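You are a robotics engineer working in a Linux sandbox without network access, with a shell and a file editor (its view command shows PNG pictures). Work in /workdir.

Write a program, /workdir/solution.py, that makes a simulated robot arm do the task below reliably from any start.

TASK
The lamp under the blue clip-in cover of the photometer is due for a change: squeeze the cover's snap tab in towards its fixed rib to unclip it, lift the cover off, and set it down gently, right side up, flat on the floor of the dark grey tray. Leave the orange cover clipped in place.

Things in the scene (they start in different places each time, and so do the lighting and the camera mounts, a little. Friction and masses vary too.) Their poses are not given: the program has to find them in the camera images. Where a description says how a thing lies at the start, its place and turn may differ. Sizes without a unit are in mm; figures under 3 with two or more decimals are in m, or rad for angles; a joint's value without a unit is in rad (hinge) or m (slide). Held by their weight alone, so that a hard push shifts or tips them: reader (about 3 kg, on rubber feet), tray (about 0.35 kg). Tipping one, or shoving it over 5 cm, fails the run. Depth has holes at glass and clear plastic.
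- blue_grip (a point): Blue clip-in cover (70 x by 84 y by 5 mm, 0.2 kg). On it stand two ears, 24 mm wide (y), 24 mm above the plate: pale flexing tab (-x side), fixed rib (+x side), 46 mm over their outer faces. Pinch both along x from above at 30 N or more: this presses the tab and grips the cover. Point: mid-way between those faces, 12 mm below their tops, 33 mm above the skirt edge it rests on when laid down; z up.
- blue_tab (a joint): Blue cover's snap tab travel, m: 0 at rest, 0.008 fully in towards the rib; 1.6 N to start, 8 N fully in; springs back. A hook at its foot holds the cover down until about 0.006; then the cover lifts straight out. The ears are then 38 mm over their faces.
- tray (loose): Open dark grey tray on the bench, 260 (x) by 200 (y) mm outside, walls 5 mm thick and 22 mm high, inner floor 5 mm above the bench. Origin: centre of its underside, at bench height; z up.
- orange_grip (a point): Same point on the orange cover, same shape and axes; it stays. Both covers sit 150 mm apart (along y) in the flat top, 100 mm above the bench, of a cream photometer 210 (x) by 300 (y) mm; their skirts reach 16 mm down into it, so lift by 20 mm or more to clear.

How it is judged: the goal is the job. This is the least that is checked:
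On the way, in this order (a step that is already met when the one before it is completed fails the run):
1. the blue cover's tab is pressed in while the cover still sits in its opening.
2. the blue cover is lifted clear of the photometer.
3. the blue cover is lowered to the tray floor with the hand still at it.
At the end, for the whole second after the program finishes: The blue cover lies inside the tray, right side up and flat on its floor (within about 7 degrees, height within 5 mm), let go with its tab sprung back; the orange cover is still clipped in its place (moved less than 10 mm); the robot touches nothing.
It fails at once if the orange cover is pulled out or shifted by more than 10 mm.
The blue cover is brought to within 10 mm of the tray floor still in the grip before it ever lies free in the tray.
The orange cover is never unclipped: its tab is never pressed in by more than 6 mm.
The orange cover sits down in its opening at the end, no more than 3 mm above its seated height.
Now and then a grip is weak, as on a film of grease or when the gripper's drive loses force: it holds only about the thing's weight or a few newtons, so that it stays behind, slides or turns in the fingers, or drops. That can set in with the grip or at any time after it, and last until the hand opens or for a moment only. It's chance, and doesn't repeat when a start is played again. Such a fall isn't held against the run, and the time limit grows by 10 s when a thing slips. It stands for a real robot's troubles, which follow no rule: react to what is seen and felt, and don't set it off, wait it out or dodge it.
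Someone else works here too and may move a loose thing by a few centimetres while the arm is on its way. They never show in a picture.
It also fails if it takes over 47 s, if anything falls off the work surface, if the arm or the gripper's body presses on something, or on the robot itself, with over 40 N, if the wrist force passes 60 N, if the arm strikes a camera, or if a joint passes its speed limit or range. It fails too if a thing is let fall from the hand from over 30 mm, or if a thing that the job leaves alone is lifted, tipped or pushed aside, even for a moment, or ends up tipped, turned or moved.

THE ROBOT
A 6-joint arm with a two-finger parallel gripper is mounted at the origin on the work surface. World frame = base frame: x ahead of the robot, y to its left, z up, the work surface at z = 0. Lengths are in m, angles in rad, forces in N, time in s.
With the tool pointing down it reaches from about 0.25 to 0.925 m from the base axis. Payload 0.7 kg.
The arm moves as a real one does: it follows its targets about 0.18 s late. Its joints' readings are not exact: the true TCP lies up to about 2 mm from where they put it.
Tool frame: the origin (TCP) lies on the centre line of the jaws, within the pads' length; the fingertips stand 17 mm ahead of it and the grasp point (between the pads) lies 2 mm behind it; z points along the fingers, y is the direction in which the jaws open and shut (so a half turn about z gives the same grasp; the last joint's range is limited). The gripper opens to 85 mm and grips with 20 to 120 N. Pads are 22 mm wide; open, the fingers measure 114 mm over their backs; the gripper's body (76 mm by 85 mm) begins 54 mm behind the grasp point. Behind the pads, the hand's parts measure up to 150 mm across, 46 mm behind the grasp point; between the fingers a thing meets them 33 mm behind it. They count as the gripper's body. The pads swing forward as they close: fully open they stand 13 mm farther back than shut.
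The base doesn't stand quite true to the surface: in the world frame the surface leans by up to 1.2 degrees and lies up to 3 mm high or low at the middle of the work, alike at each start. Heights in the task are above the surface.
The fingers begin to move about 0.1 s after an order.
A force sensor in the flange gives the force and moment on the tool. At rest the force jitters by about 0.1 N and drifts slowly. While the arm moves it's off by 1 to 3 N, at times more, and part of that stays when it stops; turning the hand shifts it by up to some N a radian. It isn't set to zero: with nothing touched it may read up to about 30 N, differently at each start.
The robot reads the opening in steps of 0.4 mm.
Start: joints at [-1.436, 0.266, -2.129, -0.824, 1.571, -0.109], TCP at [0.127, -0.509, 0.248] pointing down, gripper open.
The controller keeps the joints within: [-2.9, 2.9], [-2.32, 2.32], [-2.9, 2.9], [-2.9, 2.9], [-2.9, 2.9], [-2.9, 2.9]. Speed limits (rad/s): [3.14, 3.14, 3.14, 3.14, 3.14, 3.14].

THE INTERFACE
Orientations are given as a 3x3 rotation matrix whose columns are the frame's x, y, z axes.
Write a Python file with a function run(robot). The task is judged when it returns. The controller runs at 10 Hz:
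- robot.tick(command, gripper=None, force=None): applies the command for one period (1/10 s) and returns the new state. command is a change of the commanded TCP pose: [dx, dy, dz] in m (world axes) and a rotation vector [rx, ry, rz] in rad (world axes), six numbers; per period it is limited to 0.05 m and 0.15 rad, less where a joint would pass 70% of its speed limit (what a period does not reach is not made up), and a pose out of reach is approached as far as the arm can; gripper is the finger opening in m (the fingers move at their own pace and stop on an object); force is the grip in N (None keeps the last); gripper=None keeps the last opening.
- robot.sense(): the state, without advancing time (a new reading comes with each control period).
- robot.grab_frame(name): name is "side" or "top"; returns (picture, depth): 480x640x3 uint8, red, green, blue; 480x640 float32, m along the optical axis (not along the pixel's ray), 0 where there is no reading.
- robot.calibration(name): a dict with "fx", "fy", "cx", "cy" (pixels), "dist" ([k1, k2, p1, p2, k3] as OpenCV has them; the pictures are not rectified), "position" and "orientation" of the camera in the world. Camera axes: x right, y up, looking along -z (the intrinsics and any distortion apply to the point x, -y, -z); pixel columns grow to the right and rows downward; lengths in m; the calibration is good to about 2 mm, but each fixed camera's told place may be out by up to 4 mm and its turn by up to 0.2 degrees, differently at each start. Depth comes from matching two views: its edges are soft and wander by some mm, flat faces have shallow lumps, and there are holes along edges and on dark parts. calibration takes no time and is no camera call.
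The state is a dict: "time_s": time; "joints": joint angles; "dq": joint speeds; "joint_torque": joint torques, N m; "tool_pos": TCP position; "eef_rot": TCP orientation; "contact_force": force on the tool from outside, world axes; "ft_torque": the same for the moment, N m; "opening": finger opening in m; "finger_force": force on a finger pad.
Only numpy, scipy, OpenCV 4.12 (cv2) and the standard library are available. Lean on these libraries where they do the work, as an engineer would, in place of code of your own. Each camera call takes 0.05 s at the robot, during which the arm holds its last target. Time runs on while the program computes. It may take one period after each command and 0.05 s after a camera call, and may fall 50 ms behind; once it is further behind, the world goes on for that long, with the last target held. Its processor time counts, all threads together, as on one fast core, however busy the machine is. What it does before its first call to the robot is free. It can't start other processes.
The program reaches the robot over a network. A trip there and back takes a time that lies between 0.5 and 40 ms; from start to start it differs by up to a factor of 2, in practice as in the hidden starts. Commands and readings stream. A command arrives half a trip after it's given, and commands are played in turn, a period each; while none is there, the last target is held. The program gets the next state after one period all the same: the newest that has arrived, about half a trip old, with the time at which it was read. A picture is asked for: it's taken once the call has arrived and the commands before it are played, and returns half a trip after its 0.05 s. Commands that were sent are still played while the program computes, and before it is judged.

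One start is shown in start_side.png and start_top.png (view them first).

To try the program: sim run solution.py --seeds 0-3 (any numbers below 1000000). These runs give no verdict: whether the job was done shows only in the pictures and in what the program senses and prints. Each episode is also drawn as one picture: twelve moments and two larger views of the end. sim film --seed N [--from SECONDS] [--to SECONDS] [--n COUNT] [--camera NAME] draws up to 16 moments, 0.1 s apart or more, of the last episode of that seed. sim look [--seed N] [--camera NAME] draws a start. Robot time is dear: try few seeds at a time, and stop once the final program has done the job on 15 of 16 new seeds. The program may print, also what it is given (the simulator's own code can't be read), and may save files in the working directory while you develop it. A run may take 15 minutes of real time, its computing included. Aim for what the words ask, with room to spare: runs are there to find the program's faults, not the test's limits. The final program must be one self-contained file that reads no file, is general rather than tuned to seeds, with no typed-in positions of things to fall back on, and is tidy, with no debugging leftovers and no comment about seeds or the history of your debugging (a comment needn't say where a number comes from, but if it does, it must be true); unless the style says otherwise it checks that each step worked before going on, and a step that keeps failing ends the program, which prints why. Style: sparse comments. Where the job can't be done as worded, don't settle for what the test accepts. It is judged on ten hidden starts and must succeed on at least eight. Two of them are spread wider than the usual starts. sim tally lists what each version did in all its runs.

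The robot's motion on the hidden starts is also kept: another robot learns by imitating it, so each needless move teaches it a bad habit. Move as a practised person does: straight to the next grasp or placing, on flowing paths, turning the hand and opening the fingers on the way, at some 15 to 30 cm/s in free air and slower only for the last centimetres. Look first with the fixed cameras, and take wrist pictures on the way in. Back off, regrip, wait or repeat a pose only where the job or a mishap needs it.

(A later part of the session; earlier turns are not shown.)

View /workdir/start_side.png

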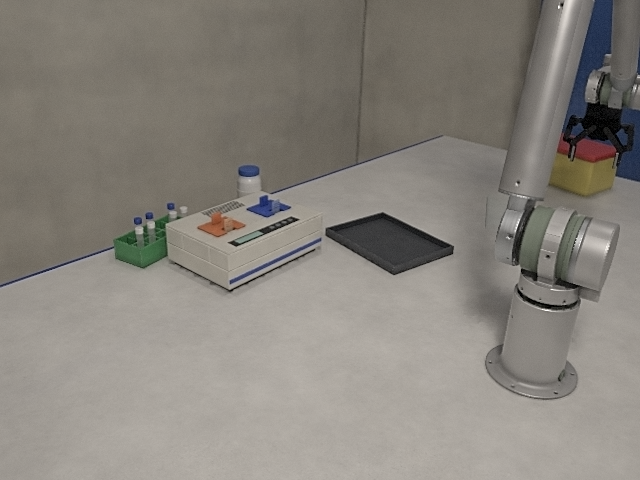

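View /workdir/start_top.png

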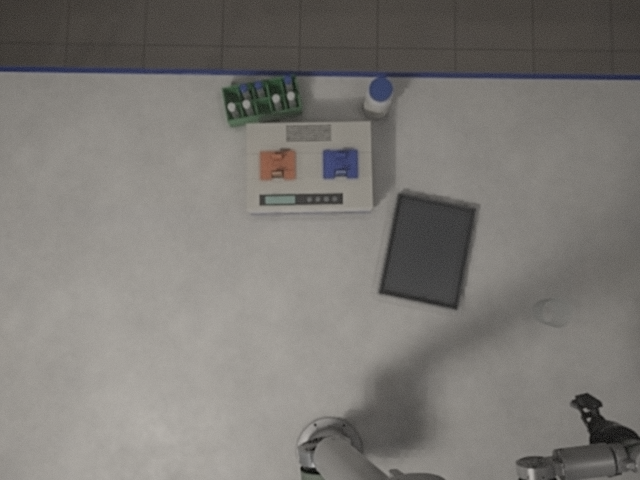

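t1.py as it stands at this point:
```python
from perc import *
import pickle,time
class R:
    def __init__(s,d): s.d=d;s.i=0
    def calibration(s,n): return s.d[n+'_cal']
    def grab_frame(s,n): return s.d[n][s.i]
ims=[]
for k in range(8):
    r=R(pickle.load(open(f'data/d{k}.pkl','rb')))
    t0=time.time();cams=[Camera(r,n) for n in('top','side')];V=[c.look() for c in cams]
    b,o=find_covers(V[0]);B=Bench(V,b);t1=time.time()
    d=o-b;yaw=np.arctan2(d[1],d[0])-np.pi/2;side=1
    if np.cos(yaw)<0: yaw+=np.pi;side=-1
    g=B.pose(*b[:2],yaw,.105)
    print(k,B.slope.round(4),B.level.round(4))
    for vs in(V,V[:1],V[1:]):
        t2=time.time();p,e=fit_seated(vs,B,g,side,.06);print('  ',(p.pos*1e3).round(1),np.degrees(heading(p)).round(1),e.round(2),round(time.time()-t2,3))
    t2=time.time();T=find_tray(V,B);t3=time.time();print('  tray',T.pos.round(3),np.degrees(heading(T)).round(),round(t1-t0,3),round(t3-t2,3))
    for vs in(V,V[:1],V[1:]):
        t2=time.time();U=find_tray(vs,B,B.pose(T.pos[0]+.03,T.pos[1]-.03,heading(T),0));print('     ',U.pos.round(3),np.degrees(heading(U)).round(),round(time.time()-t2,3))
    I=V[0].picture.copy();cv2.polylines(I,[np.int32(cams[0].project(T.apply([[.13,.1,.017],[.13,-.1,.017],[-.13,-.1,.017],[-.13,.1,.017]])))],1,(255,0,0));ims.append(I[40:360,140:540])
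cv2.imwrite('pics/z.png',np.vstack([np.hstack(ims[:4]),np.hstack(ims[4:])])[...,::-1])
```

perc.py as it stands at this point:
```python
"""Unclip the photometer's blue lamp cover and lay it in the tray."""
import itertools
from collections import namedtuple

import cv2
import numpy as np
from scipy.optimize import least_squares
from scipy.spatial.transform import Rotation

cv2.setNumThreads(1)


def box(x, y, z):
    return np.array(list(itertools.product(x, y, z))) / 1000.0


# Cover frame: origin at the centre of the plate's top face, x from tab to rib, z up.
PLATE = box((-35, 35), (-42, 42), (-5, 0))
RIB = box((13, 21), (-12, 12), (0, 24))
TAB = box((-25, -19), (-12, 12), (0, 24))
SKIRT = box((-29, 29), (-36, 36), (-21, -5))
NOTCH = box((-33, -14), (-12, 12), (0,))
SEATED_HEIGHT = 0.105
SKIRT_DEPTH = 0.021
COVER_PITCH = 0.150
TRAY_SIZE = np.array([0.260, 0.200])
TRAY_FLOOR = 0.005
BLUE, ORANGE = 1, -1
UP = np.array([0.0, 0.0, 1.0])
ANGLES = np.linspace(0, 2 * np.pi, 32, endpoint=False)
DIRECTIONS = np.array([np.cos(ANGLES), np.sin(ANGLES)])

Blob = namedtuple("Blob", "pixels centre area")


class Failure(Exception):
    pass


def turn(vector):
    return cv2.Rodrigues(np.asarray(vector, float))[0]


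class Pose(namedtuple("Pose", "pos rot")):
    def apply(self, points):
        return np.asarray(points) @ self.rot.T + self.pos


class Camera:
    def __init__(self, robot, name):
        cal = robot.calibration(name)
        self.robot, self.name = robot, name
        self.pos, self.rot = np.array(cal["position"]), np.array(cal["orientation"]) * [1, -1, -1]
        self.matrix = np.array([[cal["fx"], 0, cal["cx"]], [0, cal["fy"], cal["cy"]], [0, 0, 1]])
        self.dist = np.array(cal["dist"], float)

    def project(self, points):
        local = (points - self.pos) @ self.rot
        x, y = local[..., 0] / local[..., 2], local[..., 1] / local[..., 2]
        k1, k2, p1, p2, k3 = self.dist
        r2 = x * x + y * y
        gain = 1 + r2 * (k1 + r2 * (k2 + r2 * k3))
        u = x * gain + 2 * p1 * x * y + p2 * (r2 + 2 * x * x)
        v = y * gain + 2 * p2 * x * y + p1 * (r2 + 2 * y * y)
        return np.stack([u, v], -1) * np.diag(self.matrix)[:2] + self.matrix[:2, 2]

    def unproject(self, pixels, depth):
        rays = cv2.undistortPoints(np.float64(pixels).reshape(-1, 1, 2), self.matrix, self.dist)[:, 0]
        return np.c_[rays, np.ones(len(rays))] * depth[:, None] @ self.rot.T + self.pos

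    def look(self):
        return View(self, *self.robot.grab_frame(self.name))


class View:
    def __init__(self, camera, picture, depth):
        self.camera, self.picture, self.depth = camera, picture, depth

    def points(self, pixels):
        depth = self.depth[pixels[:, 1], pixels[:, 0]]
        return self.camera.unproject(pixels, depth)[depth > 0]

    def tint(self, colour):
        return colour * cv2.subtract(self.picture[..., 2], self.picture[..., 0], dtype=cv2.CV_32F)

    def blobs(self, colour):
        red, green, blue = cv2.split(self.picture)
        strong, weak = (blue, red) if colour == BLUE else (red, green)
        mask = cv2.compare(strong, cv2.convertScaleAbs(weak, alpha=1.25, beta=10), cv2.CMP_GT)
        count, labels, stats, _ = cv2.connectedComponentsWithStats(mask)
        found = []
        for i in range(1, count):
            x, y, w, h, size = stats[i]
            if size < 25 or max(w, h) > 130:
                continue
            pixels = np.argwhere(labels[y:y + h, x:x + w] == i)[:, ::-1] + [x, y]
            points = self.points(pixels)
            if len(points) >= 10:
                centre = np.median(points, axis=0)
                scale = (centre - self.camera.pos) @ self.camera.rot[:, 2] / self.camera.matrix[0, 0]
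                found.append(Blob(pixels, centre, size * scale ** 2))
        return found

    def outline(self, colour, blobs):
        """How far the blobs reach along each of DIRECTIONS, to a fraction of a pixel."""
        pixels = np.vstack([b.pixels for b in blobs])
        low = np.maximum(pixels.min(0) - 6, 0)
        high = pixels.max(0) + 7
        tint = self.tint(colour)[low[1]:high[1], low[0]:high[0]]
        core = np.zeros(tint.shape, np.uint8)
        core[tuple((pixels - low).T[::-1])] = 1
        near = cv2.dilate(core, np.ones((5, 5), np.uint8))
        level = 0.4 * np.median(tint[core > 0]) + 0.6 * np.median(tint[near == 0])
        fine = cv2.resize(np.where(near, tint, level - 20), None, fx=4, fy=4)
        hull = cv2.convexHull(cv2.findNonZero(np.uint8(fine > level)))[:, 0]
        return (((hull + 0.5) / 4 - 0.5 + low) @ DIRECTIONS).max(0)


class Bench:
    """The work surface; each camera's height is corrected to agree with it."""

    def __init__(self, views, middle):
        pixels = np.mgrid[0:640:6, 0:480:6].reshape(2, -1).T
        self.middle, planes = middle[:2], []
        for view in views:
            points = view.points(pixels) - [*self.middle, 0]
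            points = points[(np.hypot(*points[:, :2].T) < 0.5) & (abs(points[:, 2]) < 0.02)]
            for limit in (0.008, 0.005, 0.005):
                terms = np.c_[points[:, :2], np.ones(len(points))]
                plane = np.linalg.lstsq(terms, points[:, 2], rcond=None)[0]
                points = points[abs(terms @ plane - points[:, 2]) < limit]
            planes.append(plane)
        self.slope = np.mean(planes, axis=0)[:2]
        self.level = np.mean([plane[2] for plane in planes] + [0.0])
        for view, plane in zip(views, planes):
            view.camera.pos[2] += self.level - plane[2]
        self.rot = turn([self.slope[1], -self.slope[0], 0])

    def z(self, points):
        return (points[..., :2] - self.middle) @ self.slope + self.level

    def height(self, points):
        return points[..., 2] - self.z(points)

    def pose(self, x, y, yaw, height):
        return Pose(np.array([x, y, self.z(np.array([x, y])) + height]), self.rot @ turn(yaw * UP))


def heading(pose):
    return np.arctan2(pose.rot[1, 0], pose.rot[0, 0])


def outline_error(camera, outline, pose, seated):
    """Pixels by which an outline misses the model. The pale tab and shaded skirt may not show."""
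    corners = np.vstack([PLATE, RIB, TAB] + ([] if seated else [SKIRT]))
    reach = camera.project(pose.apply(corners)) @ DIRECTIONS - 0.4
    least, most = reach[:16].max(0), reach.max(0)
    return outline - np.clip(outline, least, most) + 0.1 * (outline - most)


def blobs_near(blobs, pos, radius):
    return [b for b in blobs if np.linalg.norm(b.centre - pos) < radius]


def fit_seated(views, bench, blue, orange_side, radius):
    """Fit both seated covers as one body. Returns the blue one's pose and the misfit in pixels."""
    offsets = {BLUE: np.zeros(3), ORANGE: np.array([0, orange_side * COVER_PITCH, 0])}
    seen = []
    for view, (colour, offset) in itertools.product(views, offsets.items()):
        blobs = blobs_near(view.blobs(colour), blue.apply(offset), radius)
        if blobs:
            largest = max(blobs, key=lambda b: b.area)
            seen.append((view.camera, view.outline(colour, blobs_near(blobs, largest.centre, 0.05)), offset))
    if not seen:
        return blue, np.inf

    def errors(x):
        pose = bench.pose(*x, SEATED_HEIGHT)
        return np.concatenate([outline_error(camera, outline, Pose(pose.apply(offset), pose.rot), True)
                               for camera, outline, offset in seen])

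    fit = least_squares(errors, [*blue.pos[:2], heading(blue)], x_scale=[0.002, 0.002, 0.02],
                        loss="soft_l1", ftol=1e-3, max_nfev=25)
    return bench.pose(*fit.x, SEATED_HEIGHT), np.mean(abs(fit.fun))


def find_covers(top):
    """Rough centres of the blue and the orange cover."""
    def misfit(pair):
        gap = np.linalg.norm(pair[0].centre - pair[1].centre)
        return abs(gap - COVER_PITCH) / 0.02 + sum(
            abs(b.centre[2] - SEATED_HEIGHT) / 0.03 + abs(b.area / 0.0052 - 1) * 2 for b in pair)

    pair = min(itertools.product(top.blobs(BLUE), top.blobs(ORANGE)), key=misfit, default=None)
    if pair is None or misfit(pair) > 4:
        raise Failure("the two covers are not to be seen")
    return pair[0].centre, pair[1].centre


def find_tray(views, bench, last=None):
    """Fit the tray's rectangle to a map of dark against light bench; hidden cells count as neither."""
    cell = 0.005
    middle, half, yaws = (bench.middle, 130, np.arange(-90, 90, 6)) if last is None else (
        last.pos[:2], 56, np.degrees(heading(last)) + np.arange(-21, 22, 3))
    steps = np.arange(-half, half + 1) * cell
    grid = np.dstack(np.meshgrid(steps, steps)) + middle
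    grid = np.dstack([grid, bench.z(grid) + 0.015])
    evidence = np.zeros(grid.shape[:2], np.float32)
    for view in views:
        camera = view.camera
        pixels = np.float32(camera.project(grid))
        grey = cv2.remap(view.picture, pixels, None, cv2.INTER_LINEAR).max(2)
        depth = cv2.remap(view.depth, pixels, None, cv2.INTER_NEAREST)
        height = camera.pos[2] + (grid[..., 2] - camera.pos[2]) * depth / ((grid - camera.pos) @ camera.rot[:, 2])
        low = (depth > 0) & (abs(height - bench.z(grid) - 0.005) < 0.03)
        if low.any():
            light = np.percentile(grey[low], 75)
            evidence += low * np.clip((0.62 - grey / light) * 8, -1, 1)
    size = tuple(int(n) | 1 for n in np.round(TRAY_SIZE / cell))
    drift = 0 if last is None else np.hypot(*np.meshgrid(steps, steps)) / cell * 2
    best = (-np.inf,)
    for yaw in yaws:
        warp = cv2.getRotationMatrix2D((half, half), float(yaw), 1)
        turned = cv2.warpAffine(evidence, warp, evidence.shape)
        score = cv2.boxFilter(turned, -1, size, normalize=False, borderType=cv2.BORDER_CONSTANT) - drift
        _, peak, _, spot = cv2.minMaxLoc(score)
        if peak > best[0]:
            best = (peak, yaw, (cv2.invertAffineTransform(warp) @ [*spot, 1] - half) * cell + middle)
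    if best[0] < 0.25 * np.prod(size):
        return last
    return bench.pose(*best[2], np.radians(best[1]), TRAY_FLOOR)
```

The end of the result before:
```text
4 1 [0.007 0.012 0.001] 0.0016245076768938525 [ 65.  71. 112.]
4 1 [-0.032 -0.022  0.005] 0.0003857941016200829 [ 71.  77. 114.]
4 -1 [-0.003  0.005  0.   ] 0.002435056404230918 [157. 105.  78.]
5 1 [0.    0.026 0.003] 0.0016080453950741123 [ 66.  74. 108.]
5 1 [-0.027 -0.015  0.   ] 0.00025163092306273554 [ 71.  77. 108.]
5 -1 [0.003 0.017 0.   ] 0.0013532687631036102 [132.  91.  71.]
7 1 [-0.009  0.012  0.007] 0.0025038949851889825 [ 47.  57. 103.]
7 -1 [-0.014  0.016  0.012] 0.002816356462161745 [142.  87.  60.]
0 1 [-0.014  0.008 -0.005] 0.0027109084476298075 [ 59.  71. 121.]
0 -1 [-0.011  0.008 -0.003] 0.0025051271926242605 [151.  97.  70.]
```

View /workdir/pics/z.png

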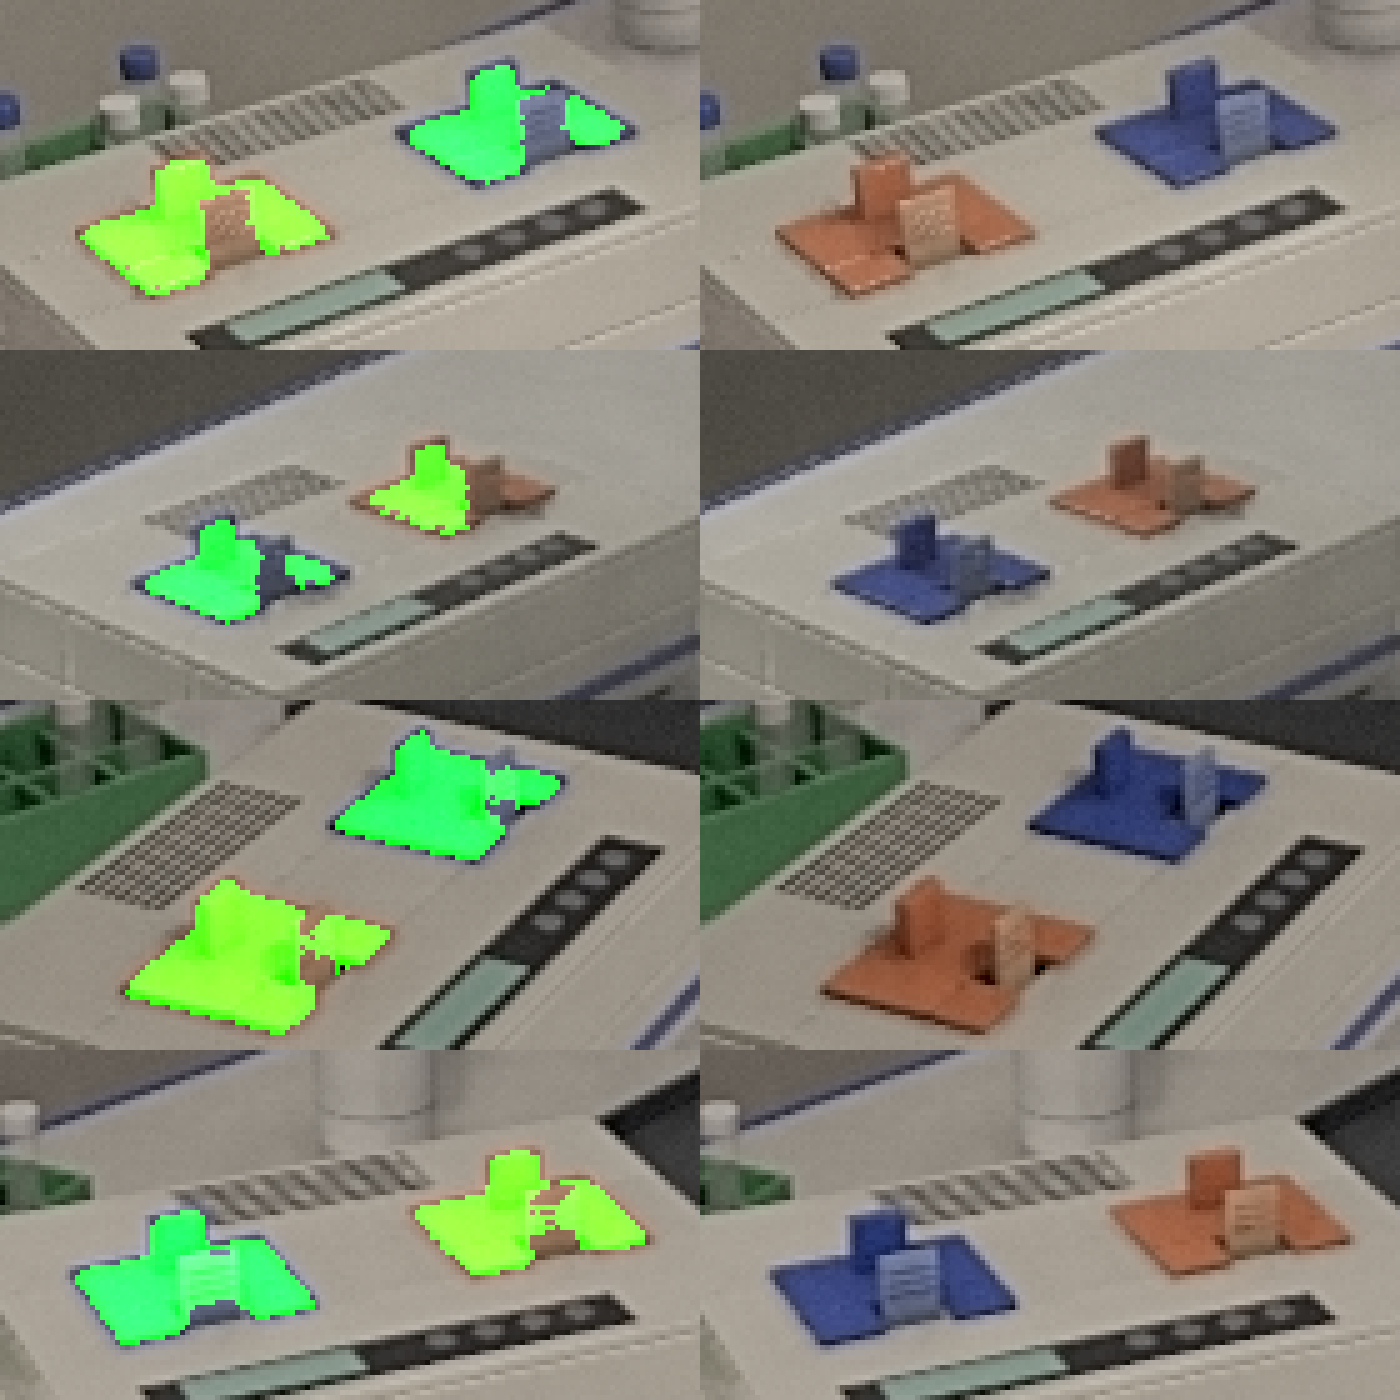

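```bash
cd /workdir; python - <<'E'
s=open('perc.py').read()
s=s.replace('''        red, green, blue = cv2.split(self.picture)
        strong, weak = (blue, red) if colour == BLUE else (red, green)
        mask = cv2.compare(strong, cv2.convertScaleAbs(weak, alpha=1.25, beta=10), cv2.CMP_GT)
''','''        strong, weak = (2, 0) if colour == BLUE else (0, 1)
        sample = self.picture[200::10, ::10] + 1.0
        white = np.median(sample[..., strong] / sample[..., weak])
        limit = cv2.convertScaleAbs(self.picture[..., weak], alpha=1.16 * white, beta=6)
        mask = cv2.compare(self.picture[..., strong], limit, cv2.CMP_GT)
        mask = cv2.morphologyEx(mask, cv2.MORPH_OPEN, np.ones((2, 2), np.uint8), anchor=(0, 0)) if False else mask
'''.rsplit('        mask = cv2.morph',1)[0])
s=s.replace("blobs_near(blobs, largest.centre, 0.05)","blobs_near(blobs, largest.centre, 0.06)").replace("size < 25","size < 15").replace("len(points) >= 10","len(points) >= 8")
s=s.replace("@ DIRECTIONS - 0.4","@ DIRECTIONS - BLUR").replace("BLUE, ORANGE =","BLUR = 0.4\nBLUE, ORANGE =")
open('perc.py','w').write(s)
E
for b in 0.4 0.8 1.1; do sed -i "s/^BLUR = .*/BLUR = $b/" perc.py; OMP_NUM_THREADS=1 python t1.py | grep -v -e tray -e '^      '| paste - - - - | cut -c1-200; echo; done
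```

```text
0 [-0.0067  0.0025] 0.0007	   [582.8 199.8 105.7] -22.0 0.88 0.032	   [584.9 201.3 105.7] -21.9 0.66 0.014	   [579.5 200.3 105.8] -22.0 0.5 0.014
1 [-0.0035 -0.0008] 0.0013	   [545.2 -68.5 106.3] -2.7 0.65 0.023	   [544.4 -68.5 106.3] -2.7 0.54 0.013	   [548.1 -70.7 106.3] -2.5 0.59 0.012
2 [-0.0015  0.0019] 0.0022	   [516.1 126.  107.2] 4.5 0.62 0.024	   [516.2 125.2 107.2] 4.5 0.55 0.012	   [515.2 127.4 107.2] 4.5 0.57 0.014
3 [-0.0074  0.0044] -0.0009	   [ 405.7 -257.4  104.1] 9.4 0.8 0.023	   [ 404.3 -257.   104.1] 9.1 0.56 0.012	   [ 409.4 -261.8  104. ] 9.7 0.55 0.012
4 [-0.0072  0.0013] -0.0033	   [674.8 114.2 101.7] -9.2 1.0 0.022	   [675.3 116.9 101.7] -9.2 0.59 0.012	   [677.2 109.7 101.7] -9.5 0.48 0.013
5 [-0.002   0.0034] 0.0014	   [ 604.  -125.8  106.4] -4.9 0.98 0.02	   [ 604.  -127.1  106.4] -5.0 0.55 0.012	   [ 598.6 -117.1  106.4] -4.6 0.7 0.013
6 [-0.0042  0.0046] 0.0027	   [ 406.9 -161.8  107.7] -1.4 0.73 0.022	   [ 406.8 -162.   107.7] -1.7 0.76 0.011	   [ 407.3 -162.   107.7] -1.0 0.65 0.011
7 [-0.0011  0.0011] 0.0037	   [546.4 120.1 108.7] 18.7 1.08 0.025	   [547.2 118.6 108.7] 18.5 0.55 0.013	   [541.2 125.7 108.7] 18.8 0.74 0.014

0 [-0.0067  0.0025] 0.0007	   [582.7 199.9 105.7] -22.0 0.87 0.028	   [584.8 201.3 105.7] -21.9 0.49 0.016	   [578.8 200.6 105.8] -21.6 0.46 0.016
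1 [-0.0035 -0.0008] 0.0013	   [545.2 -68.3 106.3] -2.7 0.55 0.024	   [544.4 -68.5 106.3] -2.8 0.4 0.014	   [548.  -70.5 106.3] -2.6 0.54 0.012
2 [-0.0015  0.0019] 0.0022	   [516.1 126.  107.2] 4.5 0.49 0.024	   [516.2 125.2 107.2] 4.5 0.41 0.014	   [515.  127.6 107.2] 4.5 0.43 0.014
3 [-0.0074  0.0044] -0.0009	   [ 405.4 -257.3  104.1] 9.2 0.66 0.023	   [ 404.3 -257.   104.1] 9.1 0.45 0.013	   [ 408.9 -261.6  104. ] 9.4 0.48 0.015
4 [-0.0072  0.0013] -0.0033	   [674.6 114.3 101.7] -9.2 0.97 0.022	   [675.3 117.  101.7] -9.2 0.43 0.012	   [677.2 109.8 101.7] -9.4 0.42 0.014
5 [-0.002   0.0034] 0.0014	   [ 604.1 -125.8  106.4] -5.0 0.88 0.023	   [ 604.  -127.1  106.4] -5.0 0.4 0.013	   [ 598.5 -117.   106.4] -4.7 0.6 0.013
6 [-0.0042  0.0046] 0.0027	   [ 407.  -161.7  107.7] -1.4 0.56 0.023	   [ 406.8 -162.   107.7] -1.7 0.54 0.013	   [ 407.3 -161.7  107.7] -1.1 0.53 0.012
7 [-0.0011  0.0011] 0.0037	   [546.5 120.1 108.7] 18.6 1.02 0.026	   [547.2 118.6 108.7] 18.5 0.41 0.014	   [541.  125.9 108.7] 18.7 0.53 0.015

0 [-0.0067  0.0025] 0.0007	   [582.7 199.9 105.7] -21.9 0.95 0.03	   [584.8 201.3 105.7] -21.8 0.48 0.015	   [578.3 200.9 105.8] -21.4 0.57 0.016
1 [-0.0035 -0.0008] 0.0013	   [545.2 -68.2 106.3] -2.7 0.62 0.024	   [544.4 -68.5 106.3] -2.8 0.45 0.013	   [547.8 -70.2 106.3] -2.7 0.58 0.013
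2 [-0.0015  0.0019] 0.0022	   [516.1 126.  107.2] 4.4 0.54 0.025	   [516.2 125.2 107.2] 4.5 0.47 0.013	   [514.8 127.7 107.2] 4.4 0.45 0.014
3 [-0.0074  0.0044] -0.0009	   [ 405.2 -257.3  104.1] 9.1 0.66 0.026	   [ 404.3 -257.   104.1] 9.0 0.54 0.015	   [ 408.5 -261.3  104. ] 9.3 0.52 0.016
4 [-0.0072  0.0013] -0.0033	   [674.4 114.3 101.7] -9.2 1.0 0.024	   [675.3 117.  101.7] -9.1 0.47 0.013	   [677.  110.  101.7] -9.3 0.53 0.014
5 [-0.002   0.0034] 0.0014	   [ 604.3 -125.8  106.4] -5.0 0.9 0.023	   [ 604.1 -127.1  106.4] -5.0 0.46 0.013	   [ 598.4 -116.8  106.4] -4.7 0.58 0.013
6 [-0.0042  0.0046] 0.0027	   [ 407.  -161.6  107.7] -1.5 0.55 0.024	   [ 406.8 -162.   107.7] -1.7 0.48 0.013	   [ 407.2 -161.3  107.7] -1.2 0.54 0.012
7 [-0.0011  0.0011] 0.0037	   [546.4 120.3 108.7] 18.5 1.07 0.025	   [547.2 118.6 108.7] 18.5 0.46 0.013	   [540.9 125.9 108.7] 18.6 0.49 0.016
```

```bash
cd /workdir; sed -i "s/^BLUR = .*/BLUR = 0.8/" perc.py; cat perc.py > exp1.py; cat >> exp1.py <<'E'

import pickle
def run(robot):
    cams=[Camera(robot,n) for n in('top','side')];V=[c.look() for c in cams]
    b,o=find_covers(V[0]);B=Bench(V,b)
    d=o-b;yaw=np.arctan2(d[1],d[0])-np.pi/2;side=1
    if np.cos(yaw)<0: yaw+=np.pi;side=-1
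    g=B.pose(*b[:2],yaw,.105)
    ps=[fit_seated([v],B,g,side,.06)[0] for v in V]
    C=Pose(.65*ps[0].pos+.35*ps[1].pos,ps[0].rot);T=find_tray(V,B)
    print(ps[0].pos,ps[1].pos,B.level,B.slope)
    S=[robot.sense()];cmd=[S[0]['tool_pos'].copy(),S[0]['eef_rot'].copy()];frames=[]
    Rg=C.rot@np.array([[0,-1,0],[-1,0,0],[0,0,-1.]])
    f0=[np.zeros(3)]
    def tick(p,R=None,g=None,f=None,tag=''):
        R=cmd[1] if R is None else R
        s=robot.tick(np.r_[p-cmd[0],Rotation.from_matrix(R@cmd[1].T).as_rotvec()],g,f);cmd[:]=p.copy(),R;S.append(s)
        if tag: print(tag,'%.2f'%s['time_s'],((p-C.pos)@C.rot*1e3).round(1),((s['tool_pos']-p)@C.rot*1e3).round(1),((s['contact_force']-f0[0])@C.rot).round(1),g and round(g*1e3,1),round(s['opening']*1e3,1),round(s['finger_force'],1))
        return s
    def go(p,n,R=None,g=None,tag=''):
        p0,R0=cmd;rv=Rotation.from_matrix((R0 if R is None else R)@R0.T).as_rotvec()
        for i in range(1,n+1):
            u=(1-np.cos(np.pi*i/n))/2;tick(p0+(p-p0)*u,turn(rv*u)@R0,g,None,tag)
    def snap(): frames.append({c.name:robot.grab_frame(c.name) for c in cams})
    go(C.apply([0,0,.09]),36,Rg,.068);snap()
    go(C.apply([0,0,.023]),10,tag='dn')
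    for i in range(4): s=tick(cmd[0],tag='w')
    f0[0]=s['contact_force'].copy();snap()
    for w in list(np.arange(.064,.035,-.002))+[.03]*4:
        s=tick(cmd[0],g=w,f=40,tag='cl')
    for i in range(6):
        F=(s['contact_force']-f0[0])@C.rot[:,0]
        s=tick(cmd[0]+C.rot[:,0]*np.clip(F*.00005,-.001,.001),tag='ad')
    go(cmd[0]+C.rot[:,2]*.06,10,tag='up');snap()
    go(np.r_[T.pos[:2],cmd[0][2]],16,tag='tr');snap()
    go(T.apply([0,0,.021+.023+.006]),12,tag='dn')
    f1=S[-1]['contact_force'];print('expected',(T.apply([0,0,.044])-C.pos)@C.rot)
    for i in range(16):
        s=tick(cmd[0]-UP*.001,tag='pl')
        if s['contact_force'][2]-f1[2]>8: break
    for i in range(3): tick(cmd[0],tag='w')
    for i in range(6): tick(cmd[0],g=.066,tag='op')
    go(cmd[0]+UP*.08,8);go(cmd[0],3);snap()
    go(turn(UP*.45*np.sign(T.pos[1]))@cmd[0]+UP*.12,15);go(cmd[0],3);snap()
    pickle.dump((frames,{c.name:(c.pos,robot.calibration(c.name)) for c in cams},T.pos,C.pos),open('/workdir/exp1.pkl','wb'))
E
sim run exp1.py --seeds 0-0
```

```text
seed 0: ran (18.47 s)
  peaks (forces smoothed over 0.04 s; joint_speed as a share of its limit): {'wrist_N': 18.79, 'joint_speed': 0.38}
  printed:
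    [0.58484855 0.20126306 0.10587616] [0.57818977 0.20123422 0.10592214] 0.0008625761931940413 [-0.00691289  0.00193564]
    dn 4.02 [-0.   0.  88.4] [-0.1 -1.1  2.3] [  3.9   8.9 -13.6] None 67.9 0.0
    dn 4.12 [ 0.   0.  83.6] [-0.  -0.8  6.5] [  4.9   8.3 -13.4] None 67.9 0.0
    dn 4.22 [-0.  -0.  76.2] [ 0.1 -0.6 11.9] [  5.    8.6 -13. ] None 67.9 0.0
    dn 4.32 [-0.  -0.  66.9] [ 1.9  0.8 18.5] [  4.9   9.1 -13.1] None 67.9 0.0
    dn 4.42 [ 0.   0.  56.5] [ 1.9  0.9 21.7] [  3.7   9.  -13.1] None 67.9 0.0
    dn 4.52 [ 0.   0.  46.1] [ 1.1  0.4 22.1] [  4.7   8.8 -14. ] None 67.9 0.0
    dn 4.62 [ 0.   0.  36.8] [ 0.7  0.1 21. ] [  4.6   8.1 -13.6] None 67.9 0.0
    dn 4.72 [-0.  -0.  29.4] [ 0.4 -0.  18.2] [  4.6   8.3 -13.3] None 67.9 0.0
    dn 4.82 [-0.  -0.  24.6] [ 0.3 -0.2 13.8] [  4.9   8.6 -14.1] None 67.9 0.0
    dn 4.92 [-0. -0. 23.] [ 0.2 -0.3  8.1] [  5.1   9.2 -13.4] None 67.9 0.0
    w 5.02 [-0. -0. 23.] [ 0.1 -0.3  3.4] [  4.9   8.4 -13.9] None 67.9 0.0
    w 5.12 [-0. -0. 23.] [ 0.1 -0.3  1.4] [  4.3   8.5 -13.6] None 67.9 0.0
    w 5.22 [-0. -0. 23.] [ 0.2 -0.2  0.9] [  4.8   8.2 -13.1] None 67.9 0.0
    w 5.32 [-0. -0. 23.] [ 0.2 -0.1  0.9] [  4.5   8.3 -13.3] None 67.9 0.0
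    cl 5.58 [-0. -0. 23.] [ 0.2 -0.2  0.7] [ 0.2  0.1 -0. ] 64.0 67.9 0.0
    cl 5.68 [-0. -0. 23.] [ 0.2 -0.2  0.6] [0.4 0.3 0.3] 62.0 64.3 0.0
    cl 5.78 [-0. -0. 23.] [ 0.2 -0.2  0.6] [ 0.3  0.  -0. ] 60.0 62.1 0.0
    cl 5.88 [-0. -0. 23.] [ 0.1 -0.2  0.5] [0.3 0.1 0.1] 58.0 59.9 0.0
    cl 5.98 [-0. -0. 23.] [ 0.2 -0.2  0.6] [-0.1  0.1  0. ] 56.0 58.1 0.0
    cl 6.08 [-0. -0. 23.] [ 0.1 -0.2  0.5] [ 0.2  0.5 -0.2] 54.0 55.9 0.0
    cl 6.18 [-0. -0. 23.] [ 0.1 -0.2  0.6] [0.2 0.3 0.1] 52.0 54.1 0.0
    cl 6.28 [-0. -0. 23.] [ 0.2 -0.2  0.5] [-0.2  0.3 -0.3] 50.0 51.9 0.0
    cl 6.38 [-0. -0. 23.] [ 0.1 -0.2  0.5] [ 0.2  0.5 -0.2] 48.0 50.1 0.0
    cl 6.48 [-0. -0. 23.] [ 0.1 -0.2  0.6] [-0.6  0.3  0.6] 46.0 47.9 0.3
    cl 6.58 [-0. -0. 23.] [ 0.2 -0.2  0.5] [0.7 0.6 0.4] 44.0 46.1 0.3
    cl 6.68 [-0. -0. 23.] [ 0.4 -0.   0.8] [1.8 0.1 2.9] 42.0 43.9 3.7
    cl 6.78 [-0. -0. 23.] [0.6 0.1 1.1] [ 1.7 -0.2  6.1] 40.0 42.1 5.6
    cl 6.88 [-0. -0. 23.] [0.8 0.2 1.3] [ 2.3 -0.3  8.1] 38.0 40.3 7.4
    cl 6.98 [-0. -0. 23.] [1.1 0.3 1.5] [ 4.1 -0.7  9.4] 36.0 38.1 9.9
    cl 7.08 [-0. -0. 23.] [1.4 0.4 1.8] [ 3.6 -3.1 15.4] 30.0 36.7 36.1
    cl 7.18 [-0. -0. 23.] [1.4 0.4 1.8] [ 3.  -3.2 16.7] 30.0 36.7 38.6
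    cl 7.28 [-0. -0. 23.] [1.4 0.4 1.8] [ 3.5 -2.9 16.8] 30.0 36.7 38.6
    cl 7.38 [-0. -0. 23.] [1.4 0.4 1.8] [ 3.7 -3.4 16.6] 30.0 36.7 38.6
    ad 7.48 [ 0.2 -0.  23. ] [1.2 0.4 1.8] [ 3.5 -2.9 16.6] None 36.7 38.6
    ad 7.58 [ 0.4 -0.  23. ] [1.1 0.4 1.8] [ 3.5 -3.1 16.7] None 36.7 38.6
    ad 7.68 [ 0.5  0.  23. ] [0.8 0.4 1.8] [ 3.3 -3.3 16.7] None 36.7 38.6
    ad 7.78 [ 0.7  0.  23. ] [0.7 0.4 1.8] [ 3.5 -3.1 16.1] None 36.7 38.6
    ad 7.88 [ 0.9  0.  23. ] [0.5 0.4 1.8] [ 3.5 -3.7 16.7] None 36.7 38.6
    ad 7.98 [ 1.1  0.  23. ] [0.3 0.4 1.8] [ 3.6 -3.1 16.3] None 36.7 38.6
    up 8.08 [ 1.1  0.  24.5] [0.3 0.4 0.4] [ 3.6 -3.1 16.5] None 36.7 38.6
    up 8.18 [ 1.1  0.  28.7] [ 0.3  0.4 -3.9] [ 3.6 -3.3 16.6] None 36.7 38.6
    up 8.28 [ 1.1  0.  35.4] [  0.3   0.3 -10.3] [ 6.1 -0.6 10.9] None 36.7 38.7
    up 8.38 [ 1.1  0.  43.7] [ -0.4  -0.4 -17.4] [10.9  2.1 -4.1] None 36.3 40.4
    up 8.48 [ 1.1  0.  53. ] [ -1.6  -1.4 -23. ] [10.2  0.4 -4.9] None 36.3 40.4
    up 8.58 [ 1.1  0.  62.3] [ -1.7  -1.4 -24.8] [ 9.   0.8 -5.7] None 36.3 40.4
    up 8.68 [ 1.1  0.  70.6] [ -3.1  -1.8 -25.4] [ 0.5 -0.6 -3.8] None 36.3 41.0
    up 8.78 [ 1.1  0.  77.3] [ -2.8  -1.6 -21.9] [ 1.6  1.4 -2.5] None 36.3 41.0
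    up 8.88 [ 1.1  0.  81.5] [ -1.5  -0.5 -15. ] [-0.1  0.5 -2.7] None 36.3 41.0
    up 8.98 [ 1.1  0.  83. ] [-0.9 -0.1 -8.2] [ 0.  -0.3 -1.1] None 36.3 41.0
    tr 9.25 [ 2.5 -3.6 83. ] [-2.   3.9 -0.3] [ 0.1  0.4 -1.9] None 36.3 41.0
    tr 9.35 [  6.8 -14.4  83. ] [-6.3 14.6  0.1] [ 0.2  1.1 -2.4] None 36.3 41.0
    tr 9.45 [ 13.9 -31.9  83.1] [-10.4  28.7   1.6] [ 0.1  1.7 -1.1] None 36.3 41.0
    tr 9.55 [ 23.3 -55.5  83.1] [-15.3  41.2   1.6] [ 0.1  1.6 -2.6] None 36.3 41.0
    tr 9.65 [ 34.8 -84.2  83.2] [-19.9  52.    1. ] [ 1.4  0.3 -1.7] None 36.3 41.0
    tr 9.75 [  48.  -116.9   83.2] [-23.6  61.9   0.9] [ 0.   0.3 -2.1] None 36.3 41.0
    tr 9.85 [  62.2 -152.5   83.3] [-26.4  69.8   1. ] [-0.3  1.  -1.1] None 36.3 41.0
    tr 9.95 [  77.  -189.4   83.4] [-28.3  75.1   1.1] [-1.1  1.6 -3. ] None 36.3 41.0
    tr 10.05 [  91.9 -226.4   83.5] [-29.   77.6   1.2] [-0.9  2.6 -2.8] None 36.3 41.0
    tr 10.15 [ 106.1 -261.9   83.5] [-28.6  76.9   1.2] [-0.6  2.7 -3.7] None 36.3 41.0
    tr 10.25 [ 119.2 -294.7   83.6] [-28.4  73.    1.3] [-2.3  0.3 -2. ] None 36.3 41.0
    tr 10.35 [ 130.8 -323.4   83.7] [-26.7  66.5   2.9] [ 0.9 -1.4 -3.1] None 36.3 41.0
    tr 10.45 [ 140.2 -346.9   83.7] [-23.2  57.6   4. ] [-0.7  1.3 -2.9] None 36.3 41.0
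    tr 10.55 [ 147.2 -364.4   83.8] [-19.   46.4   4.1] [ 1.4  0.2 -1.1] None 36.3 41.0
    tr 10.65 [ 151.5 -375.2   83.8] [-14.1  33.2   4. ] [ 1.6 -0.6 -0.9] None 36.3 41.0
    tr 10.75 [ 153.  -378.9   83.8] [-8.5 18.9  3.9] [ 0.4 -1.5 -0.9] None 36.3 41.0
    dn 11.02 [ 153.  -378.9   81.5] [-0.8  1.3  3.6] [ 0.6  0.4 -2.3] None 36.3 41.0
    dn 11.12 [ 153.1 -378.9   74.8] [-0.6  0.7  9.2] [-0.2 -0.2 -2.1] None 36.3 41.0
    dn 11.22 [ 153.2 -378.8   64.2] [ 0.   0.5 17.1] [-1.2  0.8 -3.2] None 36.3 41.0
    dn 11.32 [ 153.3 -378.8   50.3] [ 2.4  0.2 26.3] [ 0.2 -0.5 -1.1] None 36.3 41.0
    dn 11.42 [ 153.5 -378.8   34.2] [ 1.9 -0.  31.6] [ 0.7 -1.1 -3. ] None 36.3 41.0
    dn 11.52 [ 153.7 -378.8   16.9] [ 1.3 -0.1 34.9] [ 0.1  0.  -2.6] None 36.3 41.0
    dn 11.62 [ 153.8 -378.8   -0.4] [ 1.4 -0.1 36.7] [-0.3 -0.6 -1.5] None 36.3 41.0
    dn 11.72 [ 154.  -378.8  -16.6] [ 1.4 -0.1 36.1] [ 0.5 -0.7 -1.3] None 36.3 41.0
    dn 11.82 [ 154.1 -378.7  -30.4] [ 1.3 -0.2 32.9] [-0.3 -0.8 -1.7] None 36.3 41.0
    dn 11.92 [ 154.2 -378.7  -41. ] [ 1.2 -0.2 27.6] [ 1.7  0.7 -1.2] None 36.3 41.0
    dn 12.02 [ 154.3 -378.7  -47.7] [ 1.1 -0.1 20.3] [ 0.6 -0.5 -3.2] None 36.3 41.0
    dn 12.12 [ 154.3 -378.7  -50. ] [ 0.7 -0.1 11.8] [ 0.8  0.4 -2. ] None 36.3 41.0
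    expected [ 0.1543172  -0.37872635 -0.05599741]
    pl 12.22 [ 154.3 -378.7  -51. ] [ 0.3 -0.1  5.9] [ 0.   0.3 -2. ] None 36.3 41.0
    pl 12.32 [ 154.3 -378.7  -52. ] [ 0.3 -0.1  3.7] [ 0.1  0.9 -2.3] None 36.3 41.0
    pl 12.42 [ 154.3 -378.7  -53. ] [ 0.4 -0.1  3.3] [-0.7  0.6 -2.1] None 36.3 41.0
    pl 12.52 [ 154.3 -378.7  -54. ] [ 0.4 -0.1  3.2] [ 0.3  1.1 -2.2] None 36.3 41.0
    pl 12.62 [ 154.4 -378.7  -55. ] [ 0.3 -0.1  3. ] [ 0.3  0.8 -1.5] None 36.3 41.0
    pl 12.72 [ 154.4 -378.7  -56. ] [ 0.3 -0.1  2.9] [ 0.   0.5 -2.3] None 36.3 41.0
    pl 12.82 [ 154.4 -378.7  -57. ] [ 0.2 -0.1  2.8] [ 0.3  0.6 -2.2] None 36.3 41.0
    pl 12.92 [ 154.4 -378.7  -58. ] [ 0.5 -0.3  3.2] [-1.   0.8  4.5] None 36.3 43.0
    pl 13.02 [ 154.4 -378.7  -59. ] [ 1.  -0.4  4.1] [-1.9  1.  10.2] None 36.3 44.6
    w 13.12 [ 154.4 -378.7  -59. ] [ 1.5 -0.5  4.1] [-3.7  1.  15.1] None 36.3 45.9
    w 13.22 [ 154.4 -378.7  -59. ] [ 1.8 -0.5  4. ] [-4.3  0.8 17.6] None 36.3 46.5
    w 13.32 [ 154.4 -378.7  -59. ] [ 1.9 -0.6  4. ] [-4.   0.5 17.7] None 36.3 46.7
    op 13.42 [ 154.4 -378.7  -59. ] [ 1.9 -0.6  4. ] [-4.8  0.7 18.1] 66.0 36.3 46.7
    op 13.52 [ 154.4 -378.7  -59. ] [ 1.4 -0.5  2.8] [-1.5  0.9 -0.2] 66.0 44.6 2.6
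    op 13.62 [ 154.4 -378.7  -59. ] [ 1.  -0.5  1.4] [ 0.1  0.6 -0.6] 66.0 59.2 0.0
    op 13.72 [ 154.4 -378.7  -59. ] [ 0.6 -0.5  0.8] [ 0.1  0.4 -0.4] 66.0 66.1 0.0
    op 13.82 [ 154.4 -378.7  -59. ] [ 0.4 -0.5  0.6] [ 0.8  0.3 -0.2] 66.0 66.1 0.0
    op 13.92 [ 154.4 -378.7  -59. ] [ 0.3 -0.5  0.5] [ 0.1  0.3 -0.2] 66.0 66.1 0.0
seed 0 drawn, picture: /workdir/pics/film_9_0.png
1 run
```

View /workdir/pics/film_9_0.png

```bash
cd /workdir; python - <<'E'
import pickle,cv2,numpy as np
F=pickle.load(open('exp1.pkl','rb'))[0]
cv2.imwrite('pics/z.png',np.vstack([np.hstack([f[n][0][60:400,100:560] for f in F[i:i+3]]) for i in(0,3) for n in('top','side')])[...,::-1])
E
```

View /workdir/pics/z.png

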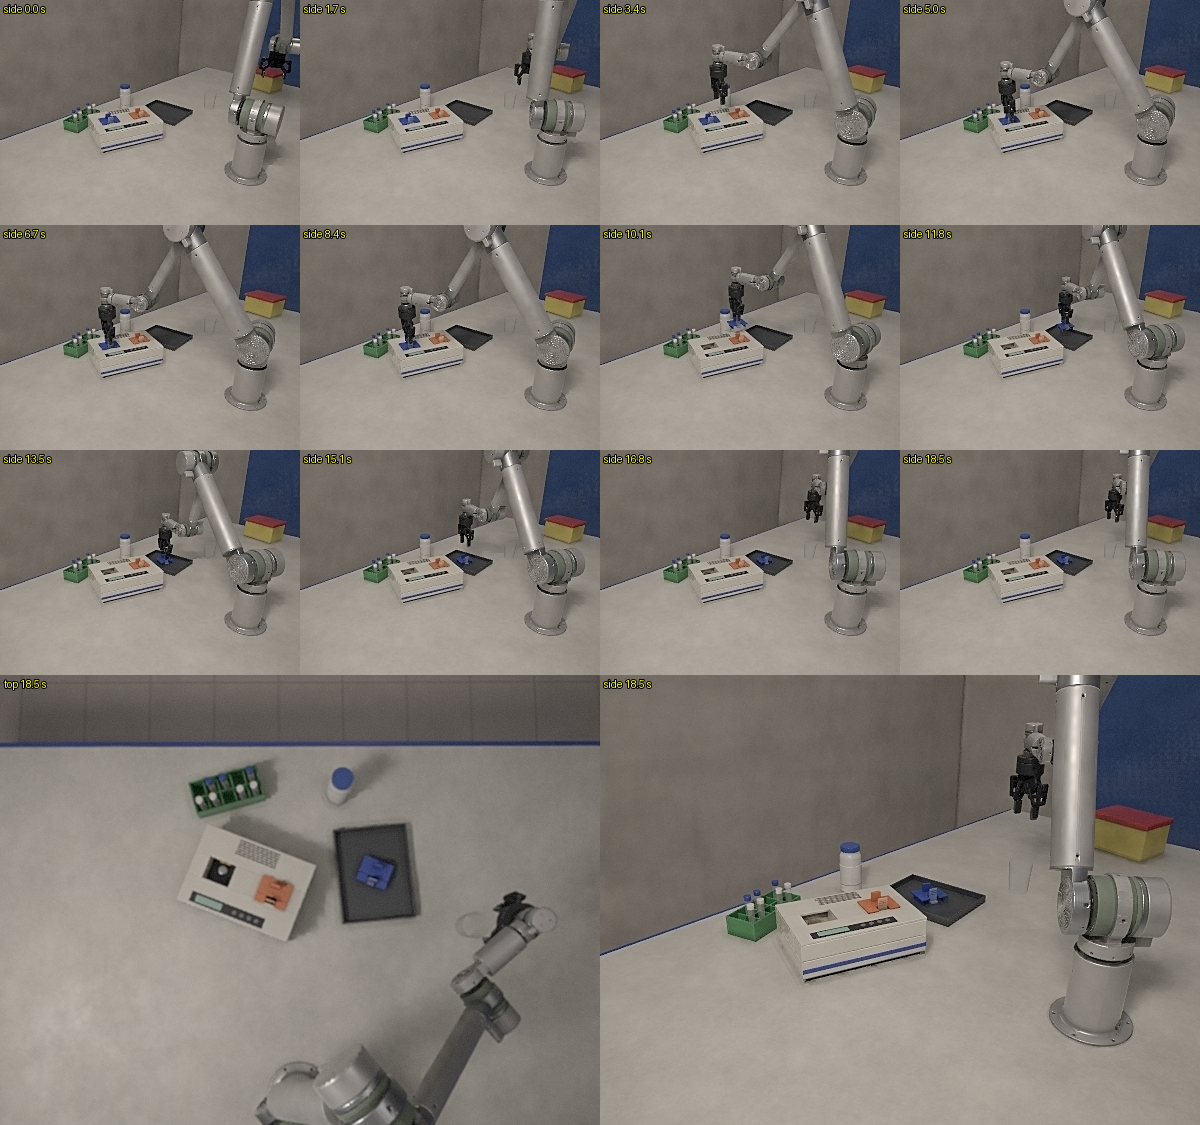

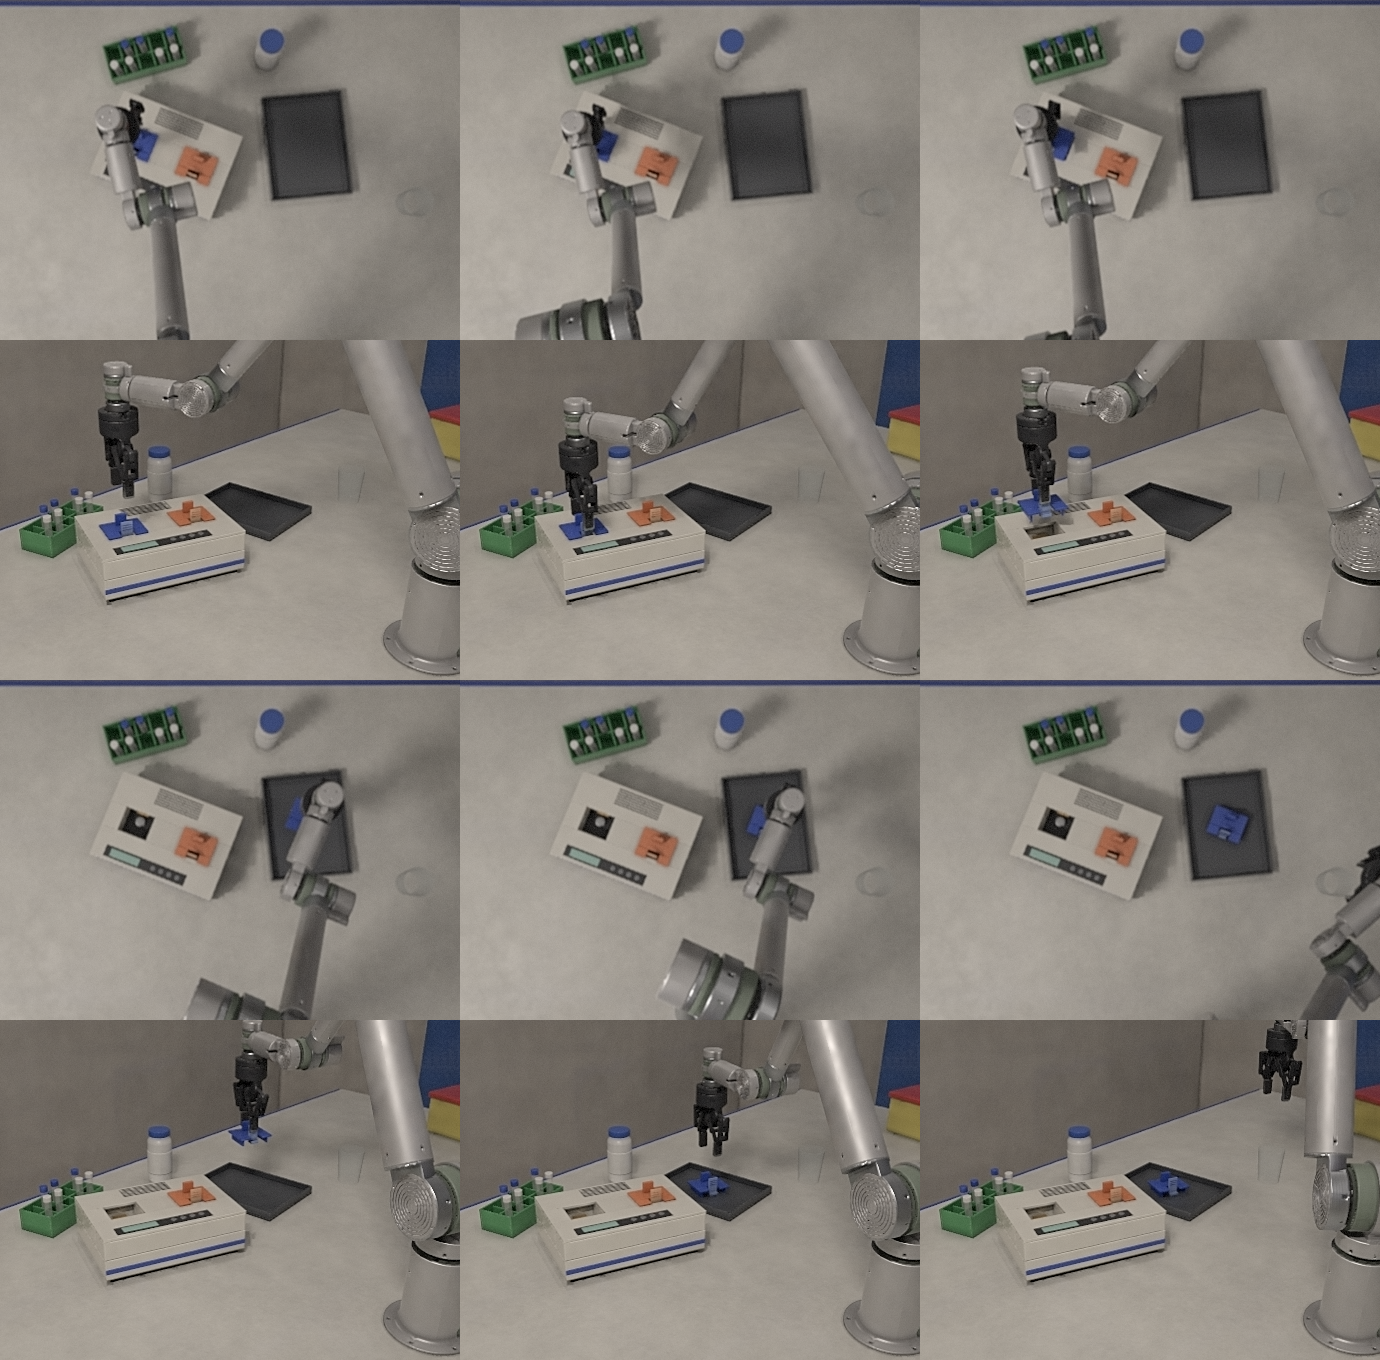

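```bash
cd /workdir; cat > t3.py <<'E'
from perc import *
import pickle
F,cal,T,C=pickle.load(open('exp1.pkl','rb'))
class R:
    def calibration(s,n): return cal[n][1]
c=Camera(R(),'side');c.pos=cal['side'][0];t=Camera(R(),'top')
ims=[]
for i,p,cam in((1,C,c),(2,C+UP*.05,c),(3,np.r_[T[:2],.16],c),(5,T+UP*.02,c),(5,T+UP*.02,t),(5,C,t)):
    u,v=cam.project(p).astype(int);ims.append(cv2.resize(F[i][cam.name][0][v-32:v+28,u-35:u+35],None,fx=8,fy=8,interpolation=2))
cv2.imwrite('pics/z.png',np.clip(np.vstack([np.hstack(ims[:3]),np.hstack(ims[3:])])[...,::-1]*1.5,0,255).astype('u1'))
E
python t3.py
```

View /workdir/pics/z.png

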